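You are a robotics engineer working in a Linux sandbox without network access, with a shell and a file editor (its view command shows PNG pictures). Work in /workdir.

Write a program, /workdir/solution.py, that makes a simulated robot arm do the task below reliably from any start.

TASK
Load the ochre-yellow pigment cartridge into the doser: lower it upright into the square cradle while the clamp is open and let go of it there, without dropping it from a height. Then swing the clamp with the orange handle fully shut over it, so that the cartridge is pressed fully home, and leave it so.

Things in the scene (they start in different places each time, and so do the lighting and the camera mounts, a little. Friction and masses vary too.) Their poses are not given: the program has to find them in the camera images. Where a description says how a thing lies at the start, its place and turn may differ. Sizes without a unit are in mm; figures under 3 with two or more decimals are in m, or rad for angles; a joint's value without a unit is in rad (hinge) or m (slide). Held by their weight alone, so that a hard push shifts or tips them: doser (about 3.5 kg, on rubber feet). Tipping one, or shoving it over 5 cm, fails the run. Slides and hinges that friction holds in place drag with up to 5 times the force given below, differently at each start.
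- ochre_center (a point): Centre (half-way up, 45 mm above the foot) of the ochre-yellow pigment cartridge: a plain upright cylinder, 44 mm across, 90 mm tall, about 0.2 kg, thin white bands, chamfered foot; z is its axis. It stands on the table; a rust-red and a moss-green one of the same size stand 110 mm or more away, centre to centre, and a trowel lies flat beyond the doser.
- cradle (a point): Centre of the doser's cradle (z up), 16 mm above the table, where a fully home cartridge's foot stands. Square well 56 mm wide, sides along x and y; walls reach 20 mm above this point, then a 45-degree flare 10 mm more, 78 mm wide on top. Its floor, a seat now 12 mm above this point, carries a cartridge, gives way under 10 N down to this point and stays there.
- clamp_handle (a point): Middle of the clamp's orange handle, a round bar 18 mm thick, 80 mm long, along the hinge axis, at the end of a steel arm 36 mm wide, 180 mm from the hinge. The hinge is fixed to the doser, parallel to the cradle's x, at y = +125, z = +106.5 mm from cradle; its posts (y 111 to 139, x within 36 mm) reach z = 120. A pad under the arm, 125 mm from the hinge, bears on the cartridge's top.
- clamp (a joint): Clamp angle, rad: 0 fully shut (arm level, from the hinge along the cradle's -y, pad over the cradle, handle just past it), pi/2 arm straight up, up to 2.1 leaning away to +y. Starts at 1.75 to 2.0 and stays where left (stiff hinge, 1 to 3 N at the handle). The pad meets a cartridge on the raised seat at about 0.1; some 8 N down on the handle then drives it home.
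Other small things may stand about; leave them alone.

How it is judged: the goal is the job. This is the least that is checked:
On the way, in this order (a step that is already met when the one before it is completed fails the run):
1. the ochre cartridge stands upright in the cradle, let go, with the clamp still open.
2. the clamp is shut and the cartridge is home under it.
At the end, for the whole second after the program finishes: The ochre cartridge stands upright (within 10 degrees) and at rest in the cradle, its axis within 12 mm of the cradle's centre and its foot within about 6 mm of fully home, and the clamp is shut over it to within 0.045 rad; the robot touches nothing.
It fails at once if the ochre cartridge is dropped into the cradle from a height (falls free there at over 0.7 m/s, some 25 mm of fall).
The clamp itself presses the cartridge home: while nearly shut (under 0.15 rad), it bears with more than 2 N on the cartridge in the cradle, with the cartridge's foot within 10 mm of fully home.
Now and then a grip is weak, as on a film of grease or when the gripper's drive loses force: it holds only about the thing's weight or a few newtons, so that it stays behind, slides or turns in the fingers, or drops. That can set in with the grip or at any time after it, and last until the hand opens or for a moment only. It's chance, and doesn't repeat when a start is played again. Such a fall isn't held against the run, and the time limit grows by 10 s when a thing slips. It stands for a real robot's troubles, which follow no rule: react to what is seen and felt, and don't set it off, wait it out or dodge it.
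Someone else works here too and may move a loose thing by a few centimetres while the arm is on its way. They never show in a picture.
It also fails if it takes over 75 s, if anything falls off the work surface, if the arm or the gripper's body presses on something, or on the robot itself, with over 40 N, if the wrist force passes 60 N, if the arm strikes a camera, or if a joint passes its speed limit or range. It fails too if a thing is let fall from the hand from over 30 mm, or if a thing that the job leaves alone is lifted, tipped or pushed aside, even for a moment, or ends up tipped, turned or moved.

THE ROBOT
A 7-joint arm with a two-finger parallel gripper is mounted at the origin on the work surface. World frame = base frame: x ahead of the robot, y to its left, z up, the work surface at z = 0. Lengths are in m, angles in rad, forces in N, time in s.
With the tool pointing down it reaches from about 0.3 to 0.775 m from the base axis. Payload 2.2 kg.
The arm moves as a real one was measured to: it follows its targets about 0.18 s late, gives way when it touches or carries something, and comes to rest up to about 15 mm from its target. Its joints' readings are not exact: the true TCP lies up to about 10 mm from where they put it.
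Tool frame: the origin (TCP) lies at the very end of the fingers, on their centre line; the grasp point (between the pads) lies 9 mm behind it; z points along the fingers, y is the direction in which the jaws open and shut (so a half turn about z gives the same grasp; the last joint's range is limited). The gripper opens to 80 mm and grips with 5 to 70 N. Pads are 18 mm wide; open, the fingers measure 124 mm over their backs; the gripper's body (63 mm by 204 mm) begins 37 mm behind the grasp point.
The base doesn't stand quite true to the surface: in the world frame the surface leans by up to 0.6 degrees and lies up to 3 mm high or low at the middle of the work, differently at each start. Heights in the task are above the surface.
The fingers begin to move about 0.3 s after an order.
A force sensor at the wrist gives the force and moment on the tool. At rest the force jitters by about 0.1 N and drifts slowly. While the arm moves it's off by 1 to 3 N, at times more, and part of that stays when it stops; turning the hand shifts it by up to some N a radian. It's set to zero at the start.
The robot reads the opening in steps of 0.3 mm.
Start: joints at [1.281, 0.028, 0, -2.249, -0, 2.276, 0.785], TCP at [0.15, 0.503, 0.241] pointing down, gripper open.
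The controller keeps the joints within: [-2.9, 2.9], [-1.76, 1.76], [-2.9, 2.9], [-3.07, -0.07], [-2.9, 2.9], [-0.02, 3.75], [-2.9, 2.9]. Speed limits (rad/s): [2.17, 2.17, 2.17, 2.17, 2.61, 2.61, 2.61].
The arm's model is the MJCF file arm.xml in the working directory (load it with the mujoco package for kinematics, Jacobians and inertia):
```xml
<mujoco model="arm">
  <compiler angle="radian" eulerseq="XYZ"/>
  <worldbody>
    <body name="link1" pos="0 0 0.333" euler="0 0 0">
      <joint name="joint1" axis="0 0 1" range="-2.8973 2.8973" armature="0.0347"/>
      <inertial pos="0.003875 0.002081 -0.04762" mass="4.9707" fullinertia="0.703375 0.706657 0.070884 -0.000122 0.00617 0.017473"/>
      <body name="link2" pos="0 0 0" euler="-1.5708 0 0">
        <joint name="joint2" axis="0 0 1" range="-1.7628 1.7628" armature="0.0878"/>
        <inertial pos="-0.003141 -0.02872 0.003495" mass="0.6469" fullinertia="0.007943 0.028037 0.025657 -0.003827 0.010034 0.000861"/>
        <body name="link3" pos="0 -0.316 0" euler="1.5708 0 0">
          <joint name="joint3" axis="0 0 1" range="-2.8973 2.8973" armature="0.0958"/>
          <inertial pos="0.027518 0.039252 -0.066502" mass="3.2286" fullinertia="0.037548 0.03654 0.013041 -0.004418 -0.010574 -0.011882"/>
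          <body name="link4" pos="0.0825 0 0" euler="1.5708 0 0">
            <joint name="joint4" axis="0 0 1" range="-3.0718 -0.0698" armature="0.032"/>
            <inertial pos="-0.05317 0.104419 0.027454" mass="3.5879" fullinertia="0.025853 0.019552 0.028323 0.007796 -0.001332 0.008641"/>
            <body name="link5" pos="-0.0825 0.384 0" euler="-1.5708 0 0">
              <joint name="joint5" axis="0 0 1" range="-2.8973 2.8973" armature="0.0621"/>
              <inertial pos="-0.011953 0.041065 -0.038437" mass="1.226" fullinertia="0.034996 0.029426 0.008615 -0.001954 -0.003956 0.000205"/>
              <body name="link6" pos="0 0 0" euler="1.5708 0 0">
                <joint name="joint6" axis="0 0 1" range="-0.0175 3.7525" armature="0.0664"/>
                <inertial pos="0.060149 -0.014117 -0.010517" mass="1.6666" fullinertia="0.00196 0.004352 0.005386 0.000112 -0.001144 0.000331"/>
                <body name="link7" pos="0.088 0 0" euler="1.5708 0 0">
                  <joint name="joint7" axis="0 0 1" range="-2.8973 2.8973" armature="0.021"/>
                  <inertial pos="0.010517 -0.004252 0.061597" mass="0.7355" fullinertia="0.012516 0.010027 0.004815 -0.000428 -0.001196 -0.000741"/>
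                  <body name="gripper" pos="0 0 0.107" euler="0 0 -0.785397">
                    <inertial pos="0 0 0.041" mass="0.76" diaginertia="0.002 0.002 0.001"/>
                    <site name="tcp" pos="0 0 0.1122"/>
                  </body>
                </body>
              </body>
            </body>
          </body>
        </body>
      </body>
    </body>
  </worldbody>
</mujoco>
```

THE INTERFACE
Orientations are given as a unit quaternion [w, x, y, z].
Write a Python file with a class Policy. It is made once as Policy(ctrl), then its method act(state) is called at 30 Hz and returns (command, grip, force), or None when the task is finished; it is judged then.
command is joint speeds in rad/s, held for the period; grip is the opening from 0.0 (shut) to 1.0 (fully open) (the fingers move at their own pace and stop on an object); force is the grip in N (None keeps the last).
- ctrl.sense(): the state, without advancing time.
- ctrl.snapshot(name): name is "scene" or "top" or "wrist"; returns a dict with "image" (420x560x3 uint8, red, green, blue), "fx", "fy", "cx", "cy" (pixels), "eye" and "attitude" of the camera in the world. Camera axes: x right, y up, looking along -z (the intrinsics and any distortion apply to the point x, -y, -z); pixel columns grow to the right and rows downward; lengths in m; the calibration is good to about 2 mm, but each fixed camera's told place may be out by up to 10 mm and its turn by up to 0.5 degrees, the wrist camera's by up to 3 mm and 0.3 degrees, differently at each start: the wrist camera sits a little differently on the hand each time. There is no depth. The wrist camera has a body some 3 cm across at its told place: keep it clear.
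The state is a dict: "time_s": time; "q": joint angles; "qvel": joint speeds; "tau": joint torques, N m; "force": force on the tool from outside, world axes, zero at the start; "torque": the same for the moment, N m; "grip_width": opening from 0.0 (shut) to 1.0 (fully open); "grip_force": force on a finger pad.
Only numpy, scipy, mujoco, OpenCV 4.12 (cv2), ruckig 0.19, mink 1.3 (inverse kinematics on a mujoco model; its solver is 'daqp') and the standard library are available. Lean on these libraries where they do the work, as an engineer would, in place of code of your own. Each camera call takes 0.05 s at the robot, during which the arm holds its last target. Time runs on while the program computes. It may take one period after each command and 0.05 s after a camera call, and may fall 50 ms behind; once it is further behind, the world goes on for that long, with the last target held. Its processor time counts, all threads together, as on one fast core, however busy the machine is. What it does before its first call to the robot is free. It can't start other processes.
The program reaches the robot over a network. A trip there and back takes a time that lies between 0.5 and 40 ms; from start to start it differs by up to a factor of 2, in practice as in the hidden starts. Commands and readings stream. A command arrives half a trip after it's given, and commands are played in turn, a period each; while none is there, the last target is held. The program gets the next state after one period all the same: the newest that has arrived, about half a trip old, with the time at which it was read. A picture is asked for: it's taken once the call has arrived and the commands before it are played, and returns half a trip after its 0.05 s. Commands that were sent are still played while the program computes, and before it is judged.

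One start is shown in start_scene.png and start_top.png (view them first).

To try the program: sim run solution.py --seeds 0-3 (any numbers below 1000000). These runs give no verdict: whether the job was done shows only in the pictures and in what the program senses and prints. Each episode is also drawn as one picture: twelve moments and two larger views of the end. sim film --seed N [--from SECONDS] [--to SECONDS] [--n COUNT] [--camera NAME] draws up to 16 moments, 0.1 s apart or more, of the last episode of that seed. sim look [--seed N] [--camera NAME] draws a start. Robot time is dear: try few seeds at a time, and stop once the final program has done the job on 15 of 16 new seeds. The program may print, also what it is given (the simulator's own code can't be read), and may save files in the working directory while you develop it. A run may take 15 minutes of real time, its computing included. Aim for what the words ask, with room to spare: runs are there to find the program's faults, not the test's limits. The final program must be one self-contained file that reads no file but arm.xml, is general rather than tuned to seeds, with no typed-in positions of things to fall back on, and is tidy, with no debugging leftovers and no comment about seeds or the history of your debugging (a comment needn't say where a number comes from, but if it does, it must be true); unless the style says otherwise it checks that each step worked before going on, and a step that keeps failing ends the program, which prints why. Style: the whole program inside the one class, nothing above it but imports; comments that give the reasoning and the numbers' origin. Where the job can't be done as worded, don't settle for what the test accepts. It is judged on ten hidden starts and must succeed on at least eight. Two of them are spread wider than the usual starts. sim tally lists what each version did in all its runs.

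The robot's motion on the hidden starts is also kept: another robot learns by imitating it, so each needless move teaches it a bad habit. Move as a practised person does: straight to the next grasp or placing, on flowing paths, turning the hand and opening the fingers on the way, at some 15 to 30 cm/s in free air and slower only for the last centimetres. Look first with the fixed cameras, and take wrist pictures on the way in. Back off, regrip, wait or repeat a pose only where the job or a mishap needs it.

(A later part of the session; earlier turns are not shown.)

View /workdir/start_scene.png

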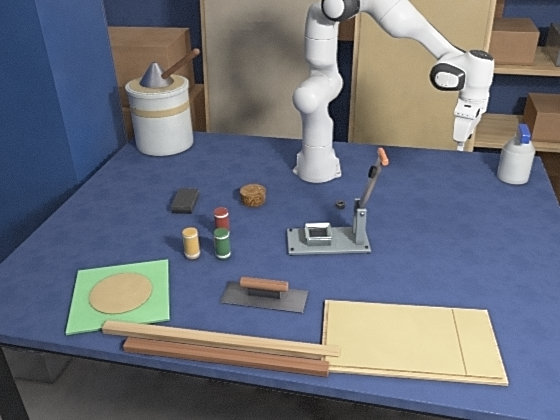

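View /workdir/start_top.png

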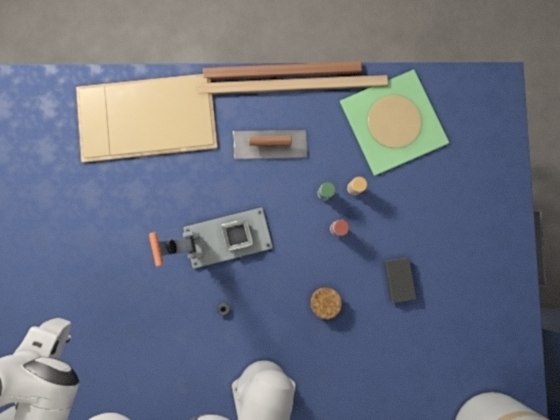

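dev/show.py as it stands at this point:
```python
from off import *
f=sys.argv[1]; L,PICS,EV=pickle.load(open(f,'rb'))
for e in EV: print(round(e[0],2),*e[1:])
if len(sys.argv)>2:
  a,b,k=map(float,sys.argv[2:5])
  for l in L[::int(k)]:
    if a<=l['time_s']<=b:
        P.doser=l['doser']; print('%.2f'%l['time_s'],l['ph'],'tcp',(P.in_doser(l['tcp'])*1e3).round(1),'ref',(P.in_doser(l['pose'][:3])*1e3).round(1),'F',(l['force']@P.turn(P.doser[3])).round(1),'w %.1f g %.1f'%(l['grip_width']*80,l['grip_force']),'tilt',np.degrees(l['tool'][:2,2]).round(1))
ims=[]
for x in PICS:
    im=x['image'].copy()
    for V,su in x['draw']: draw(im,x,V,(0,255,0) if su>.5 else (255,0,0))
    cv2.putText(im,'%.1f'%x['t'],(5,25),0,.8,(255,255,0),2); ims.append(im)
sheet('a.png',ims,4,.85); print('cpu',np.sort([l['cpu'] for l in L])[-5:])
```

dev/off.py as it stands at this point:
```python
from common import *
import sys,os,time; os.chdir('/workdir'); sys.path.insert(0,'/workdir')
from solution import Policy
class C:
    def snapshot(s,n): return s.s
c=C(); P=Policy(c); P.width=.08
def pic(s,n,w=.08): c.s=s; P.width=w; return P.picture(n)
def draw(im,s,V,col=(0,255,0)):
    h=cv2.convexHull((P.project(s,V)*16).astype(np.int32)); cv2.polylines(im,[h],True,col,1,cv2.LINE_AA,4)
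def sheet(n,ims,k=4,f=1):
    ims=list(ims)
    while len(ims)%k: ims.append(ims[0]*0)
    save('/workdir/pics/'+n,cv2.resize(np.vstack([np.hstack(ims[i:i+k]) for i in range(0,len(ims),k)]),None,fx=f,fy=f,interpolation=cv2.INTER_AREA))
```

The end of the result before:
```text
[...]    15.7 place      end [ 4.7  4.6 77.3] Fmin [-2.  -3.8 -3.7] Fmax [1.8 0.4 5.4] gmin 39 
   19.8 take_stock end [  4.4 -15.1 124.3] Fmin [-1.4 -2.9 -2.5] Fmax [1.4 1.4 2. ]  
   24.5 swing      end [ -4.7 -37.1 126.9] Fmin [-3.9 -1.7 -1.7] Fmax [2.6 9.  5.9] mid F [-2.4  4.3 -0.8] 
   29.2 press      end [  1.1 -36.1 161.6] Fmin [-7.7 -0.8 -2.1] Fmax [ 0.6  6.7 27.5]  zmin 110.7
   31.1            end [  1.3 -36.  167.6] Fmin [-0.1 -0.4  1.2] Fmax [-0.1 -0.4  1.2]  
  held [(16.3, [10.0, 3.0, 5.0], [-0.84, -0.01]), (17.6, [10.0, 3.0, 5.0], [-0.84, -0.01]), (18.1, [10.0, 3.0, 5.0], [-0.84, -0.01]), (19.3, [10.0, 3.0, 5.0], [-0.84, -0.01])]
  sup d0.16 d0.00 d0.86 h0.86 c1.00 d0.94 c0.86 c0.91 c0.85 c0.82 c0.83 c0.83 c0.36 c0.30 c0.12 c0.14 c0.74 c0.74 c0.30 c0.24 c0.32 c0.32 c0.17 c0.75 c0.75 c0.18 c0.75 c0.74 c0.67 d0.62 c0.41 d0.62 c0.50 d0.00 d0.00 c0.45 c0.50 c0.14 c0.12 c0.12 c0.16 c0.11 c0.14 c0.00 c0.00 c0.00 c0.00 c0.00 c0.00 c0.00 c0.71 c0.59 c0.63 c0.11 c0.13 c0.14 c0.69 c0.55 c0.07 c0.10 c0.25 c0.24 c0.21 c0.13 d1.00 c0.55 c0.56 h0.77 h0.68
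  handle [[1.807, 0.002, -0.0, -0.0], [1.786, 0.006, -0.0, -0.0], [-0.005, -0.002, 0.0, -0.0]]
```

```bash
cd /workdir/dev; python show.py data/r_1799215009486929238.pkl >/dev/null; cp ../pics/a.png ../pics/b.png; python show.py data/r_1799215025242116385.pkl 13 25 5 | tail -n 75 | cut -c1-150
```

View /workdir/pics/a.png

View /workdir/pics/b.png

View /workdir/pics/film_19_6.png

```text
24.98 fit_doser [ 0.4879  0.0994  0.0235 -0.0383] 1.0
24.98 fit_cartridge [ 0.0042 -0.0008 -0.0077  0.0219 -0.0116 -0.1099] 0.55
24.98 fit_cartridge [-0.0004  0.0049 -0.008   0.0209 -0.012  -0.03  ] 0.56
26.04 find_handle [ 1.7862  0.0059 -0.0003 -0.0004] 0.77
31.07 find_handle [-0.0048 -0.0019  0.0005 -0.    ] 0.68
13.04 pick/pick tcp [  83.5 -245.8   95.3] ref [  79.7 -233.2   95.5] F [ 0.3 -2.  -0.7] w 79.9 g 0.0 tilt [22.9 -4.6]
13.21 pick/pick tcp [  76.2 -238.2   89.9] ref [  77.7 -226.7   90.6] F [ 0.9 -0.8 -0.2] w 79.9 g 0.0 tilt [23.9 -9.9]
13.38 pick/pick tcp [  71.9 -232.    84.9] ref [  76.1 -221.2   84.4] F [ 0.6 -2.2  0.9] w 79.9 g 0.0 tilt [ 24.2 -15.1]
13.54 pick/pick tcp [  64.4 -225.7   76.2] ref [  75.2 -217.8   75.7] F [-0.7 -0.5  0.4] w 79.9 g 0.0 tilt [ 22.5 -20. ]
13.71 pick/pick tcp [  56.1 -222.4   61.9] ref [  77.6 -223.2   59.5] F [-0.9 -2.2 -0.5] w 79.9 g 0.0 tilt [ 17.5 -24.3]
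13.88 pick/pick tcp [  59.1 -216.6   57.1] ref [  84.1 -240.3   37.7] F [-0.9 -3.3  1.9] w 79.9 g 0.0 tilt [ 12.3 -29.4]
14.04 pick/pick tcp [  81.4 -213.8   45.1] ref [  88.5 -251.9   23. ] F [ 0.8 -0.2  1. ] w 79.9 g 0.0 tilt [ 12.5 -34.5]
14.27 pick/pick tcp [  89.8 -249.5   20.6] ref [  90.4 -247.9   18.9] F [ 0.2 -3.4  0.3] w 79.9 g 0.0 tilt [ 11.7 -36.6]
14.43 pick/pick tcp [  90.9 -261.5   15.7] ref [  92.  -246.1   12. ] F [-0.2 -2.6  0.6] w 79.9 g 0.0 tilt [ 11.3 -36.6]
14.60 pick/pick tcp [  94.6 -248.2   13.5] ref [  94.3 -251.9    4.6] F [ 0.2 -1.4  0.8] w 79.9 g 0.0 tilt [ 11.9 -35.8]
14.77 pick/pick tcp [  96.8 -242.8    8.4] ref [  96.3 -257.3   -2.3] F [-0.4 -0.9  0.8] w 79.9 g 0.0 tilt [ 12.4 -35.1]
14.93 pick/pick tcp [  95.6 -252.     0.2] ref [  97.4 -260.3   -6. ] F [-0.5 -1.5  0.8] w 79.9 g 0.0 tilt [ 11.9 -34.9]
15.10 pick/pick/hold tcp [  96.5 -262.5   -5.5] ref [  97.4 -260.3   -6. ] F [ 0.1 -1.5  0.2] w 79.9 g 0.0 tilt [ 11.5 -34.6]
15.27 pick/pick/hold tcp [  97.3 -268.    -4.4] ref [  97.4 -260.3   -6. ] F [ 0.2 -2.   0.9] w 79.9 g 0.0 tilt [ 11.4 -34.2]
15.43 pick/pick/hold tcp [  98.1 -263.    -5.2] ref [  97.4 -260.3   -6. ] F [-0.2 -1.5  0.6] w 71.5 g 0.0 tilt [ 11.6 -34. ]
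15.60 pick/pick/hold tcp [  99.1 -258.1   -5.5] ref [  97.4 -260.3   -6. ] F [ 0.  -1.4  0.3] w 55.4 g 0.0 tilt [ 11.9 -34. ]
15.77 place tcp [  98.7 -257.3   -5.6] ref [  97.4 -260.3   -5.6] F [ 0.  -1.7  0.4] w 43.2 g 39.4 tilt [ 11.9 -34.2]
15.93 place tcp [  98.5 -257.8   -5.4] ref [  97.3 -259.9    7.8] F [-0.2 -1.5 -1.3] w 43.2 g 39.3 tilt [ 11.9 -34.5]
16.10 place tcp [  96.8 -261.6   -2.3] ref [  95.7 -255.5   42.2] F [-0.9 -1.6 -1.6] w 43.2 g 39.3 tilt [ 11.2 -35.4]
16.27 place tcp [  95.7 -259.6   13.5] ref [  90.7 -241.8   80.7] F [ 0.5 -2.8 -2.4] w 43.2 g 39.3 tilt [ 10.1 -36. ]
16.50 place tcp [  92.7 -243.8   59.7] ref [  85.2 -222.4  106.3] F [-0.2 -0.7 -0.7] w 43.2 g 39.3 tilt [  8.2 -32. ]
16.67 place tcp [  89.6 -233.2   95.4] ref [  77.5 -198.1  118.5] F [ 1.1 -2.7 -0.1] w 43.2 g 39.3 tilt [  7. -27.]
16.83 place tcp [  82.1 -210.8  114.9] ref [  67.8 -171.5  129.9] F [ 0.4 -1.6 -0.3] w 43.2 g 39.3 tilt [  4.3 -18.8]
17.00 place tcp [  71.2 -181.2  125.5] ref [  57.9 -144.4  136.5] F [-1.1 -3.2 -1.9] w 43.2 g 39.4 tilt [  1.8 -10. ]
17.17 place tcp [  60.4 -149.5  133.2] ref [  47.9 -117.   139.7] F [-0.5 -1.5 -1.5] w 43.2 g 39.3 tilt [-0.1 -0.6]
17.33 place tcp [  49.4 -121.7  137.8] ref [ 37.9 -89.6 141.8] F [-1.5 -1.3 -2.4] w 43.2 g 39.4 tilt [-1.3  9. ]
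17.50 place tcp [ 38.8 -92.4 139.5] ref [ 27.8 -62.1 143. ] F [ 1.1 -0.6 -1.8] w 43.2 g 39.4 tilt [-1.9 18.3]
17.73 place tcp [ 37.3 -53.1 146.2] ref [ 32.5 -34.7 149.5] F [-0.3 -0.8 -2.3] w 43.2 g 39.4 tilt [-1.7 30.4]
17.90 place tcp [ 26.7 -35.2 144.1] ref [ 14.6 -11.8 139.5] F [ 0.1 -3.1 -0.6] w 43.2 g 39.4 tilt [-1.2 35.6]
18.07 place tcp [ 12.7 -12.  139.5] ref [  3.8   3.7 127.8] F [-0.  -0.9 -0.6] w 43.2 g 39.4 tilt [ 0.1 41.3]
18.30 place tcp [ -6.9   9.9 125.1] ref [  3.6   4.6 108.2] F [-1.8 -0.5 -2.6] w 43.2 g 39.4 tilt [ 1.5 45.6]
18.47 place tcp [ -3.5   4.7 114.5] ref [ 3.7  4.2 95.7] F [-0.3 -0.9 -2.3] w 43.2 g 39.4 tilt [ 2.7 45.6]
18.63 place tcp [ -0.9   1.  103. ] ref [ 3.7  4.2 94.2] F [-0.3 -1.4 -2.1] w 43.2 g 39.4 tilt [ 3.  45.5]
18.80 place tcp [-1.1  1.1 94.8] ref [ 3.7  4.2 87.6] F [-0.7 -0.7 -1.8] w 43.2 g 39.4 tilt [ 2.5 45.5]
18.97 place tcp [ 1.   1.3 91.2] ref [ 3.7  4.2 80.1] F [-0.6 -1.  -1.7] w 43.2 g 39.4 tilt [ 2.5 45.6]
19.13 place tcp [ 2.5  1.7 85.6] ref [ 3.7  4.2 72.6] F [-1.  -1.1 -1.9] w 43.2 g 39.4 tilt [ 2.6 45.8]
19.30 place/hold tcp [ 2.8  2.2 77.2] ref [ 2.8  2.2 77.2] F [-1.9 -1.6  5.4] w 43.2 g 39.3 tilt [ 2.5 45.9]
19.53 place/hold tcp [ 5.3  3.7 76.8] ref [ 2.8  2.2 77.2] F [-0.8 -1.8  1.1] w 43.2 g 39.3 tilt [ 2.7 46.2]
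19.70 place/hold tcp [ 5.1  4.1 77. ] ref [ 2.8  2.2 77.2] F [-0.2 -1.  -0.2] w 43.9 g 2.1 tilt [ 2.6 46.3]
19.87 take_stock/go tcp [ 4.6  4.8 77.4] ref [ 4.7  4.4 77.6] F [-0.3 -0.9 -0.4] w 58.0 g 0.0 tilt [ 2.5 46.4]
20.03 take_stock/go tcp [ 4.9  4.8 77.6] ref [ 4.5 -6.2 85.9] F [-0.5 -1.1 -0.1] w 74.6 g 0.0 tilt [ 2.5 46.4]
20.20 take_stock/go tcp [ 3.8  1.6 80.2] ref [  4.2 -29.9 111.7] F [-0.6 -0.2 -0.7] w 79.9 g 0.0 tilt [ 2.  46.6]
20.37 take_stock/go tcp [  3.4 -17.1  95.5] ref [  4.1 -43.9 153.8] F [-0.9  0.  -2.5] w 79.9 g 0.0 tilt [ 1.3 46.7]
20.53 take_stock/go tcp [  5.9 -39.8 132.5] ref [  4.1 -44.  174.8] F [-1.3 -2.3 -0.7] w 79.9 g 0.0 tilt [ 1.3 47.1]
20.70 take_stock/go tcp [  3.2 -45.8 171.7] ref [  4.1 -44.  182.1] F [-1.2 -2.6  1.7] w 79.9 g 0.0 tilt [-3.7 45.7]
20.87 take_stock/go tcp [ -1.  -42.7 187.3] ref [  4.1 -44.  186.7] F [-0.7 -1.6  0.6] w 79.9 g 0.0 tilt [-11.9  41.6]
21.03 take_stock/go tcp [ -2.5 -40.1 192.1] ref [  4.1 -44.  190.1] F [-0.6 -1.9 -0.6] w 79.9 g 0.0 tilt [-19.1  35.8]
21.20 take_stock/go tcp [ -1.6 -40.4 192.5] ref [  4.1 -44.  192.7] F [-0.3 -1.5 -1. ] w 79.9 g 0.0 tilt [-24.6  28.9]
21.37 take_stock/go tcp [  1.1 -41.2 193.2] ref [  4.1 -44.  194.7] F [ 0.2 -0.7 -1. ] w 79.9 g 0.0 tilt [-27.8  21.3]
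21.53 take_stock/go tcp [  7.4 -41.3 198.3] ref [  4.1 -44.  196.3] F [ 0.8 -0.8  0.4] w 79.9 g 0.0 tilt [-28.3  13.6]
21.70 take_stock/go tcp [ 10. -41. 198.] ref [  4.1 -44.  197.5] F [-0.2  0.3 -0.1] w 79.9 g 0.0 tilt [-27.8   6.4]
21.87 take_stock/go tcp [ 14.9 -39.7 197.5] ref [  4.1 -44.  198.5] F [ 0.3 -0.9  1. ] w 79.9 g 0.0 tilt [-25.4   0.2]
22.03 take_stock/go tcp [ 17.5 -38.7 198.1] ref [  4.1 -44.  199.3] F [ 0.2 -0.5 -0.2] w 79.9 g 0.0 tilt [-21.6  -4.5]
22.20 take_stock/go tcp [ 18.4 -38.2 199.6] ref [  4.1 -44.  199.9] F [ 0.2 -0.2  0.2] w 79.9 g 0.0 tilt [-16.9  -7.5]
22.37 take_stock/go tcp [ 18.3 -38.7 201. ] ref [  4.1 -44.  200.3] F [-0.3 -0.4 -0.3] w 79.9 g 0.0 tilt [-12.   -8.7]
22.53 take_stock/go tcp [ 17.2 -39.1 201.7] ref [  4.1 -44.  200.6] F [-0.1  0.6  0.5] w 79.9 g 0.0 tilt [-7.6 -8. ]
22.70 take_stock/go tcp [ 16.2 -41.6 202.2] ref [  4.1 -44.  200.7] F [-0.8  1.1 -0.6] w 79.9 g 0.0 tilt [-3.7 -6.6]
22.87 take_stock/go tcp [ 14.4 -43.4 202.4] ref [  4.1 -44.  200.7] F [0.  0.7 0.1] w 79.9 g 0.0 tilt [-1.2 -3.8]
23.03 take_stock/go tcp [ 12.2 -44.3 202.5] ref [  4.1 -44.  200.7] F [-0.4 -0.3  0.5] w 79.9 g 0.0 tilt [-0.2 -1.2]
23.20 take_stock/go/hold tcp [ 10.6 -44.7 201.6] ref [  4.1 -44.  200.7] F [-0.4  0.1  0.2] w 79.9 g 0.0 tilt [-0.3 -0.3]
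23.54 take_stock/go tcp [  8.7 -45.  200.3] ref [  4.1 -43.6 200.7] F [-0.2 -0.2  0.2] w 79.9 g 0.0 tilt [-0.5 -0.3]
23.71 take_stock/go tcp [  8.4 -44.8 200.7] ref [  6.4 -31.5 196.2] F [-0.6 -0.5  0.1] w 79.9 g 0.0 tilt [-0.4 -0.3]
23.88 take_stock/go tcp [ 10.1 -36.8 201.4] ref [  8.8 -18.4 166.7] F [-0.5 -0.1  1.5] w 79.9 g 0.0 tilt [ 0.3 -0.2]
24.04 take_stock/go tcp [  7.1 -21.6 184.2] ref [  9.3 -16.  138.3] F [0.5 1.  0.9] w 79.9 g 0.0 tilt [ 0.5 -0.2]
24.21 take_stock/go tcp [  3.2 -15.3 147.3] ref [  9.3 -15.9 130.8] F [-1.1  0.3 -0.8] w 79.9 g 0.0 tilt [-0.  -0.2]
24.38 take_stock/go/hold tcp [  3.6 -15.2 125. ] ref [  9.3 -15.9 130.7] F [ 0.   0.4 -1.1] w 79.9 g 0.0 tilt [-0.4 -0.3]
24.65 swing tcp [ 10.  -14.6 129.5] ref [  9.3 -15.9 131.1] F [-0.3  0.6  0.4] w 79.9 g 0.0 tilt [ 0.4 -0.1]
24.82 swing tcp [ 11.8 -14.8 131.8] ref [  9.2 -15.7 144.5] F [-0.4 -0.1  0.1] w 79.9 g 0.0 tilt [ 0.6 -0. ]
24.98 swing tcp [  8.  -16.9 135.9] ref [  4.2 -16.  175.4] F [-0.1 -0.3 -1.3] w 79.9 g 0.0 tilt [ 0.6 -0. ]
cpu [0.0584 0.0768 0.0964 0.098  0.1714]
```

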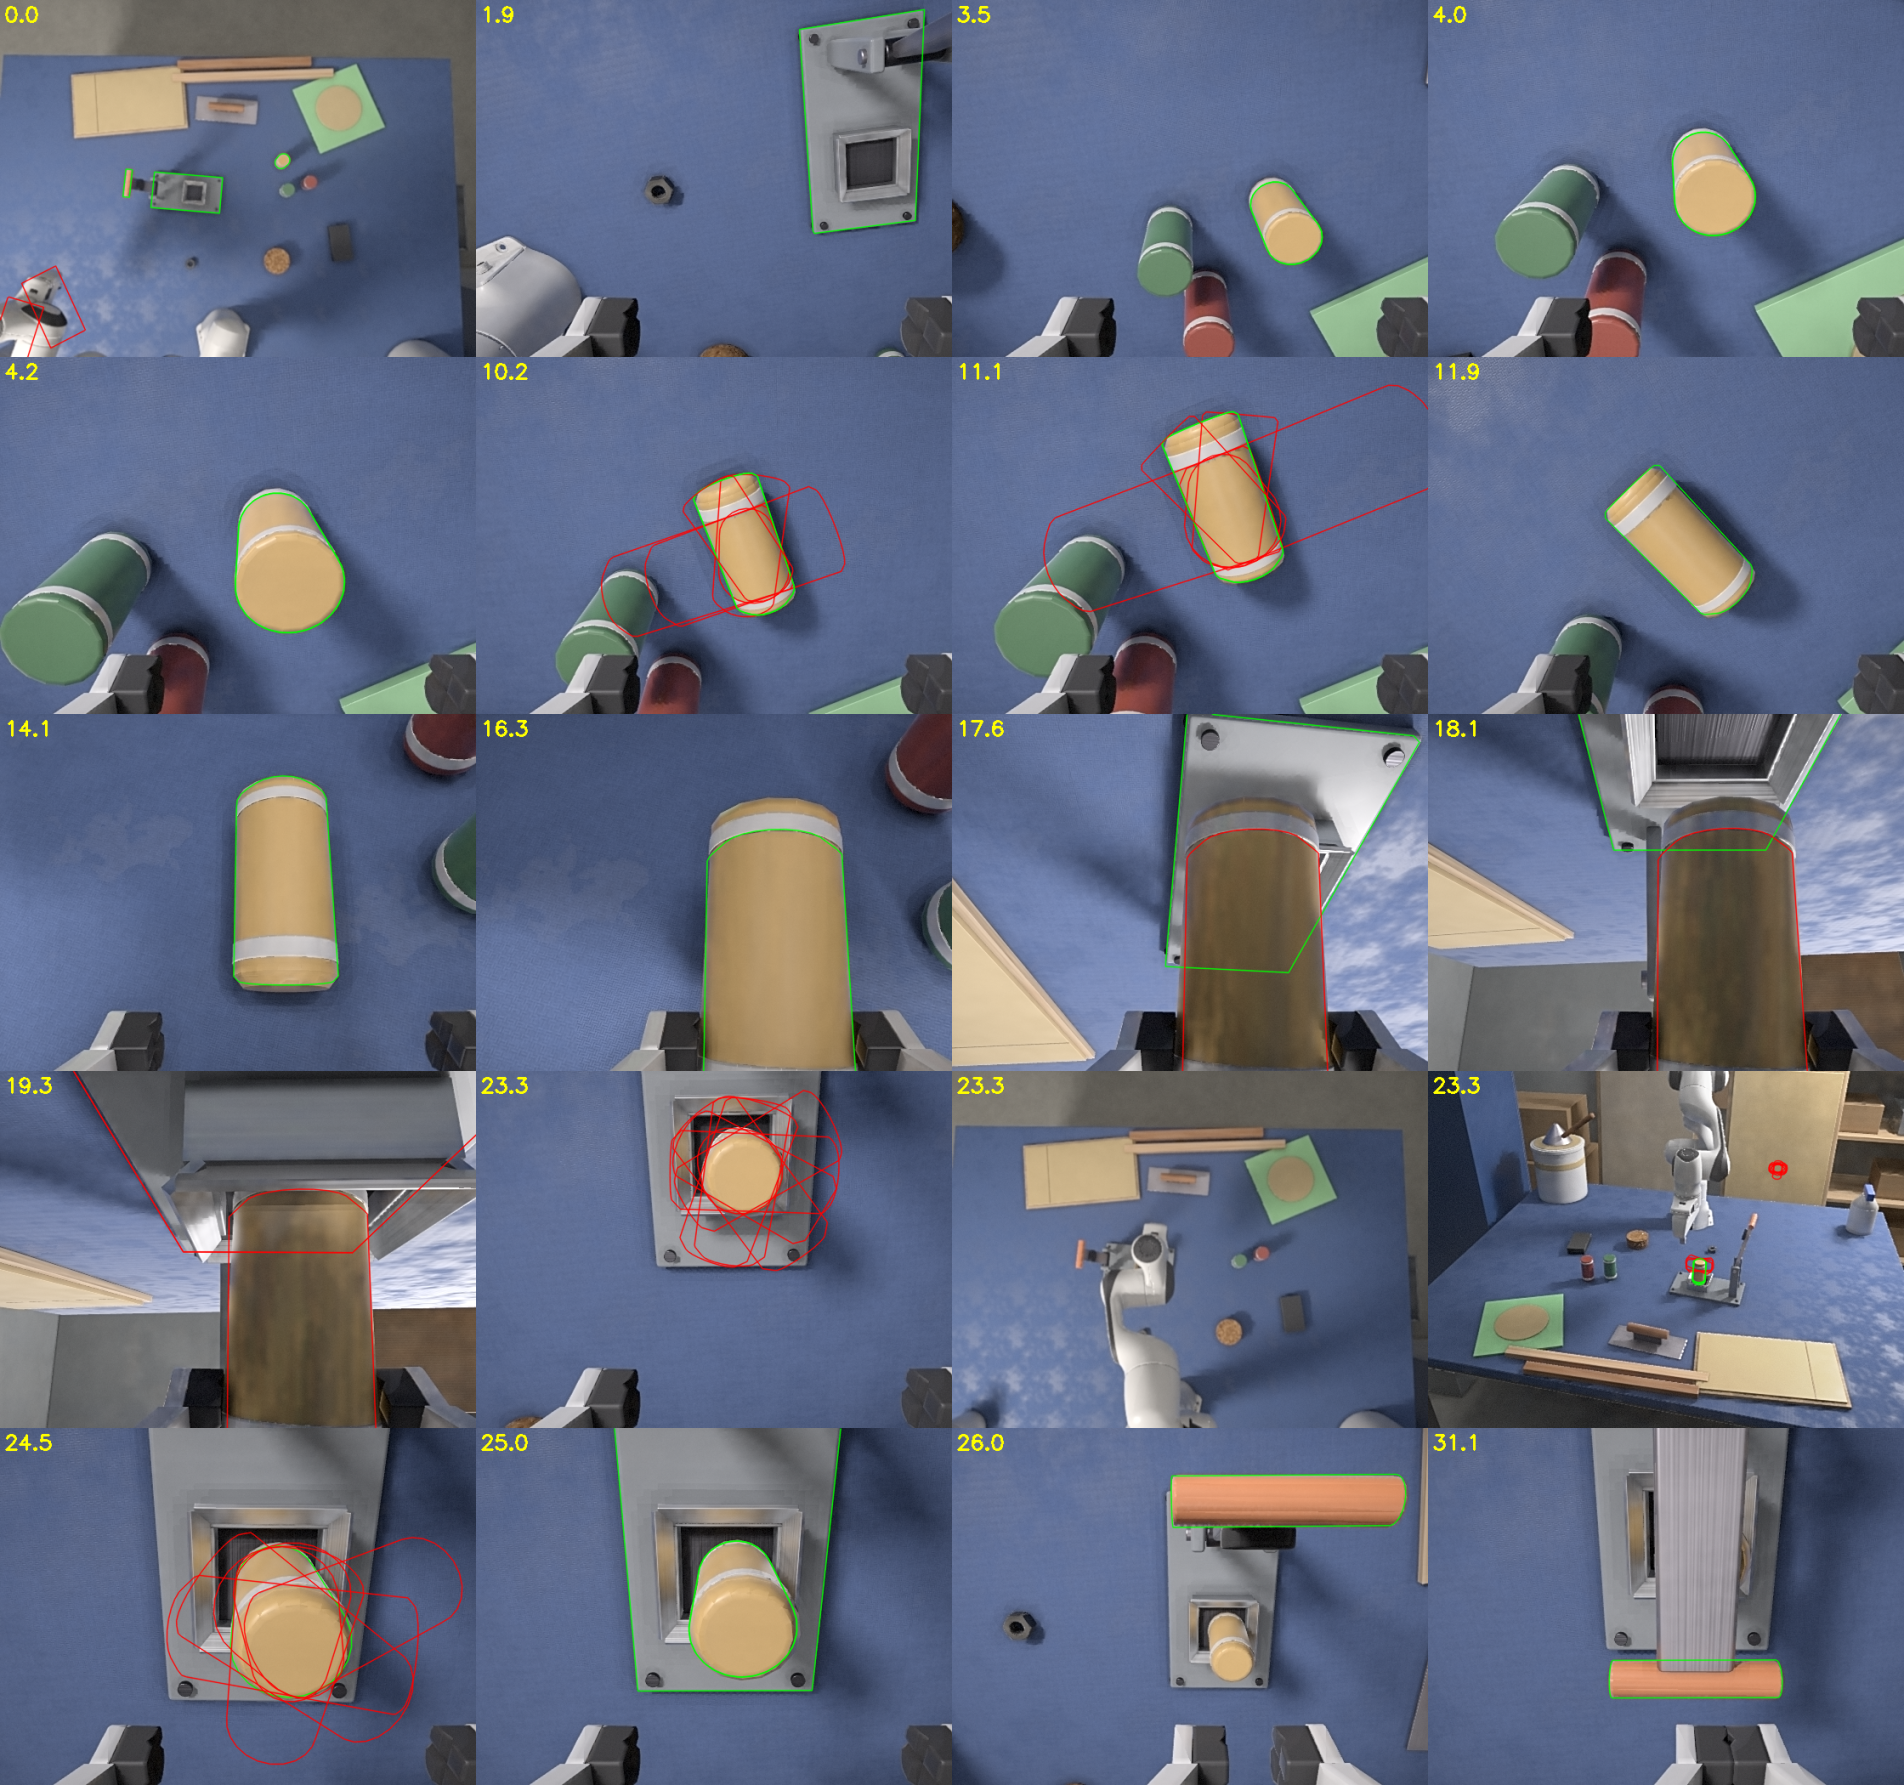

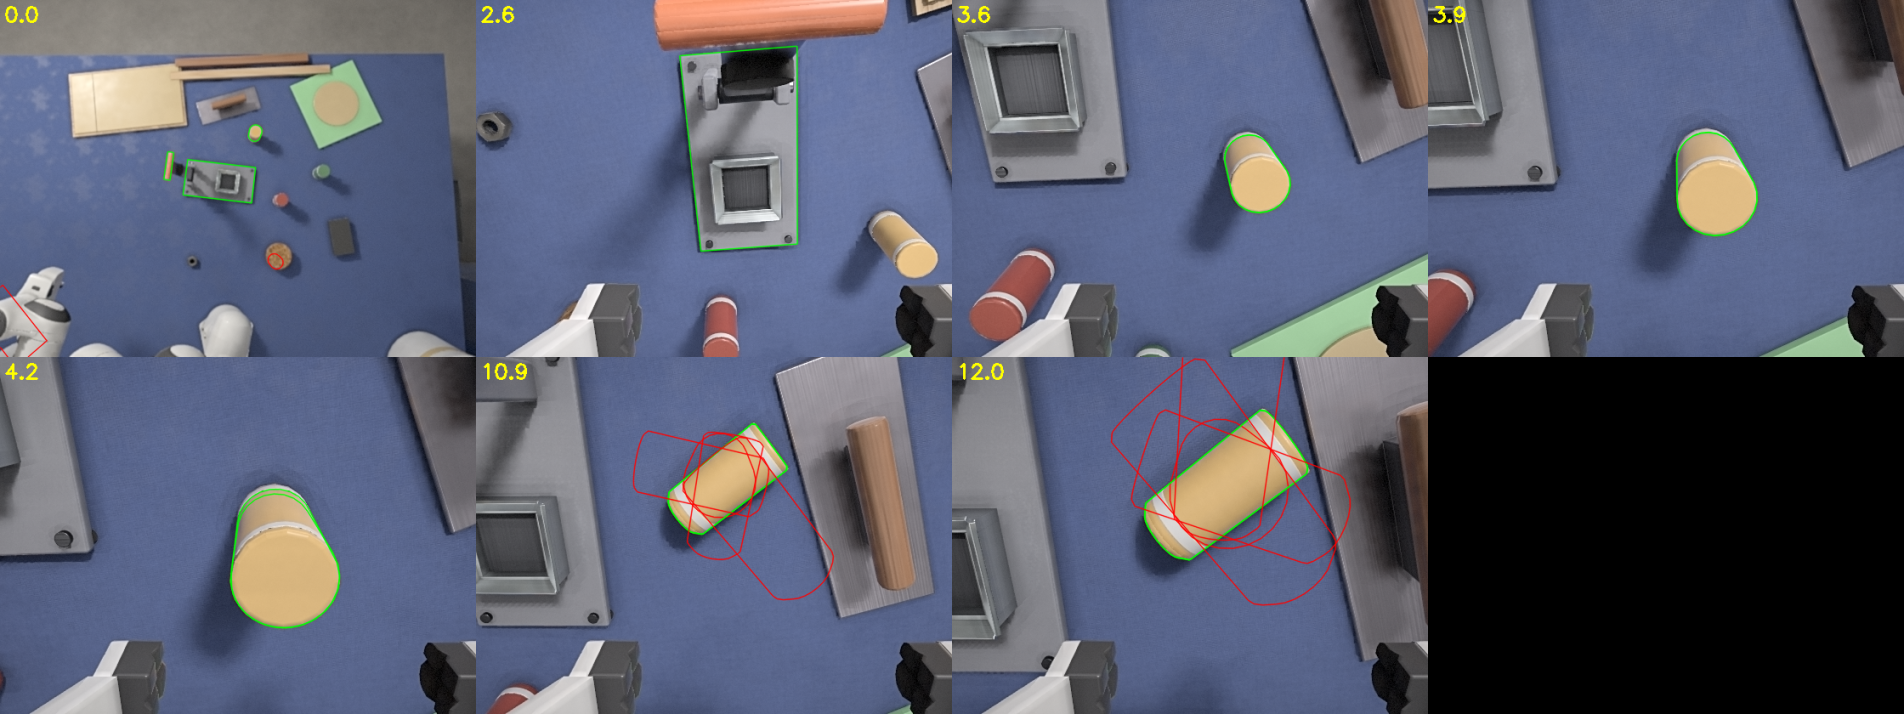

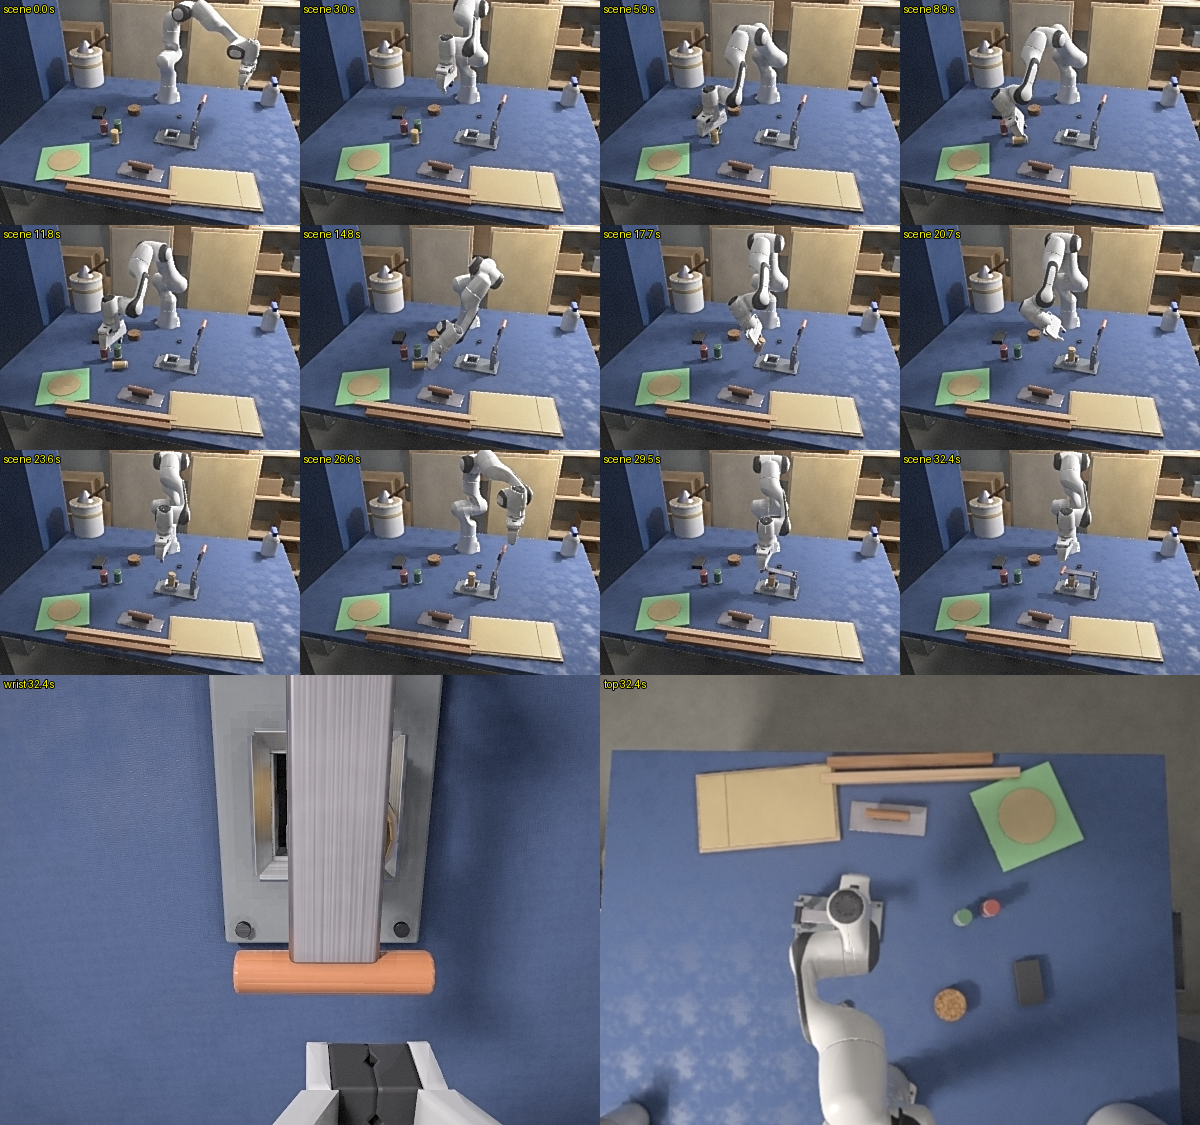

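```bash
cd /workdir/dev; cat > t6.py <<'E'
from off import *
for f,idx in (('data/r_1799215025242116385.pkl',(5,6,7,8)),('data/r_1799215009486929238.pkl',(5,6))):
    L,PICS,EV=pickle.load(open(f,'rb')); c.s=PICS[0]; P.survey(); P.look_at_doser(pic(PICS[1],'wrist'))
    for i in idx:
        s=pic(PICS[i],'wrist'); ce,ax=P.find_cartridge(s)
        for sg in (1,-1):
            c2,a2,su=P.fit_cartridge(s,ce,sg*ax,[.01,.01,.01,.03,.03,.1]); dv=s['eye']-c2; dv-=a2*(dv@a2); dv/=np.linalg.norm(dv)
            z=np.arange(-.048,.048,.00025); pts=c2+dv*.022+z[:,None]*a2; h=P.sample(P.colour(s,'sheen'),P.project(s,pts)[None])[0]>0
            print(c2,a2,round(su,2),z[1:][h[1:]!=h[:-1]])
P.centre,P.axis=ce,ax*np.sign(ax[0]); P.pose=L[-1]['pose']; P.ik.update(L[-1]['q']); heading=np.arctan2(P.axis[1],P.axis[0])
for lean in (.85,.7,.55,.4,.2,0):
  for side in (-1,1):
    for yaw in P.yaws(heading+np.pi*(side<0)):
        p=P.grasp_pose(yaw,side*lean); q=P.rehearse(P.ik.q,P.pose,p); T=P.attitude(p); held=((P.centre-p[:3])@T,P.axis@T)
        print(p,round(P.clearance(p),3),q is not None,P.plan_placing(q,p,held) if q is not None else '')
E
python t6.py
```

```text
[ 0.5872 -0.193   0.0334] [-0.3083  0.9512 -0.0125] 0.74 [-0.0417 -0.0372 -0.0312  0.029   0.037 ]
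[ 0.5869 -0.1923  0.0315] [ 0.3122 -0.9498  0.0191] 0.84 [-0.0352 -0.0272  0.0335  0.0395  0.0435]
[ 0.5855 -0.1924  0.0322] [-0.3116  0.9501  0.0158] 0.75 [-0.0417 -0.0372 -0.031   0.0295  0.0375  0.0473]
[ 0.5853 -0.1918  0.0302] [ 0.3149 -0.9491  0.0009] 0.84 [-0.046  -0.036  -0.028   0.033   0.0393  0.0438]
[ 0.5858 -0.1937  0.0308] [-0.3012  0.9528  0.039 ] 0.72 [-0.0422 -0.037  -0.031   0.0305  0.0385  0.0475]
[ 0.5853 -0.1931  0.0292] [ 0.3083 -0.9511 -0.0178] 0.81 [-0.046  -0.0365 -0.0287  0.033   0.039   0.044 ]
[ 0.588  -0.1808  0.0298] [-0.3217  0.9455 -0.0499] 0.74 [-0.0405 -0.0367 -0.0312  0.029   0.037   0.0478]
[ 0.5877 -0.1804  0.0279] [ 0.3231 -0.9453  0.0449] 0.76 [-0.047  -0.0362 -0.0277  0.0333  0.0388  0.0428]
[0.6991 0.0028 0.0257] [0.8446 0.5354 0.0016] 0.88 [-0.0435 -0.035  -0.0265  0.034   0.04    0.0445]
[0.6997 0.0026 0.0234] [-0.8436 -0.5368 -0.0117] 0.81 [-0.044  -0.0397 -0.0335  0.0275  0.036   0.0448]
[0.6977 0.0066 0.0252] [ 0.8442  0.536  -0.0102] 0.85 [-0.0432 -0.0347 -0.0265  0.034   0.0398  0.0443]
[0.6985 0.0068 0.0241] [-0.8418 -0.5396 -0.0112] 0.79 [-0.0437 -0.0392 -0.0335  0.0275  0.036   0.0445]
[ 0.7114  0.0153  0.0191  3.7074 -0.85  ] -0.003 False 
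[ 0.7114  0.0153  0.0191 -2.5758 -0.85  ] -0.003 False 
[0.7114 0.0153 0.0191 0.5658 0.85  ] -0.006 False 
[0.7114 0.0153 0.0191 6.849  0.85  ] -0.006 False 
[ 0.7122  0.0158  0.0182  3.7074 -0.7   ] -0.003 False 
[ 0.7122  0.0158  0.0182 -2.5758 -0.7   ] -0.003 False 
[0.7122 0.0158 0.0182 0.5658 0.7   ] -0.003 False 
[0.7122 0.0158 0.0182 6.849  0.7   ] -0.003 False 
[ 0.7132  0.0164  0.0174  3.7074 -0.55  ] -0.003 False 
[ 0.7132  0.0164  0.0174 -2.5758 -0.55  ] -0.003 False 
[0.7132 0.0164 0.0174 0.5658 0.55  ] -0.003 False 
[0.7132 0.0164 0.0174 6.849  0.55  ] -0.003 False 
[ 0.7142  0.017   0.0168  3.7074 -0.4   ] -0.003 True [ 0.523  -0.0167  0.096  -1.6771  1.1797]
[ 0.7142  0.017   0.0168 -2.5758 -0.4   ] -0.003 False 
[0.7142 0.017  0.0168 0.5658 0.4   ] -0.003 True [ 0.523  -0.0167  0.096   1.4644 -1.1797]
[0.7142 0.017  0.0168 6.849  0.4   ] -0.003 False 
[ 0.7156  0.018   0.0162  3.7074 -0.2   ] -0.003 True [ 0.5187 -0.0168  0.0977 -1.1771  1.3797]
[ 0.7156  0.018   0.0162 -2.5758 -0.2   ] -0.003 False 
[0.7156 0.018  0.0162 0.5658 0.2   ] -0.003 True [ 0.5187 -0.0168  0.0977  1.9644 -1.3797]
[0.7156 0.018  0.0162 6.849  0.2   ] -0.003 False 
[0.7171 0.0189 0.016  3.7074 0.    ] -0.003 True [ 0.5151 -0.0193  0.0995 -0.6771  1.5797]
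[ 0.7171  0.0189  0.016  -2.5758  0.    ] -0.003 False 
[0.7171 0.0189 0.016  0.5658 0.    ] -0.003 True [ 0.5187 -0.0167  0.0995  1.9644 -1.5797]
[0.7171 0.0189 0.016  6.849  0.    ] -0.003 False
```

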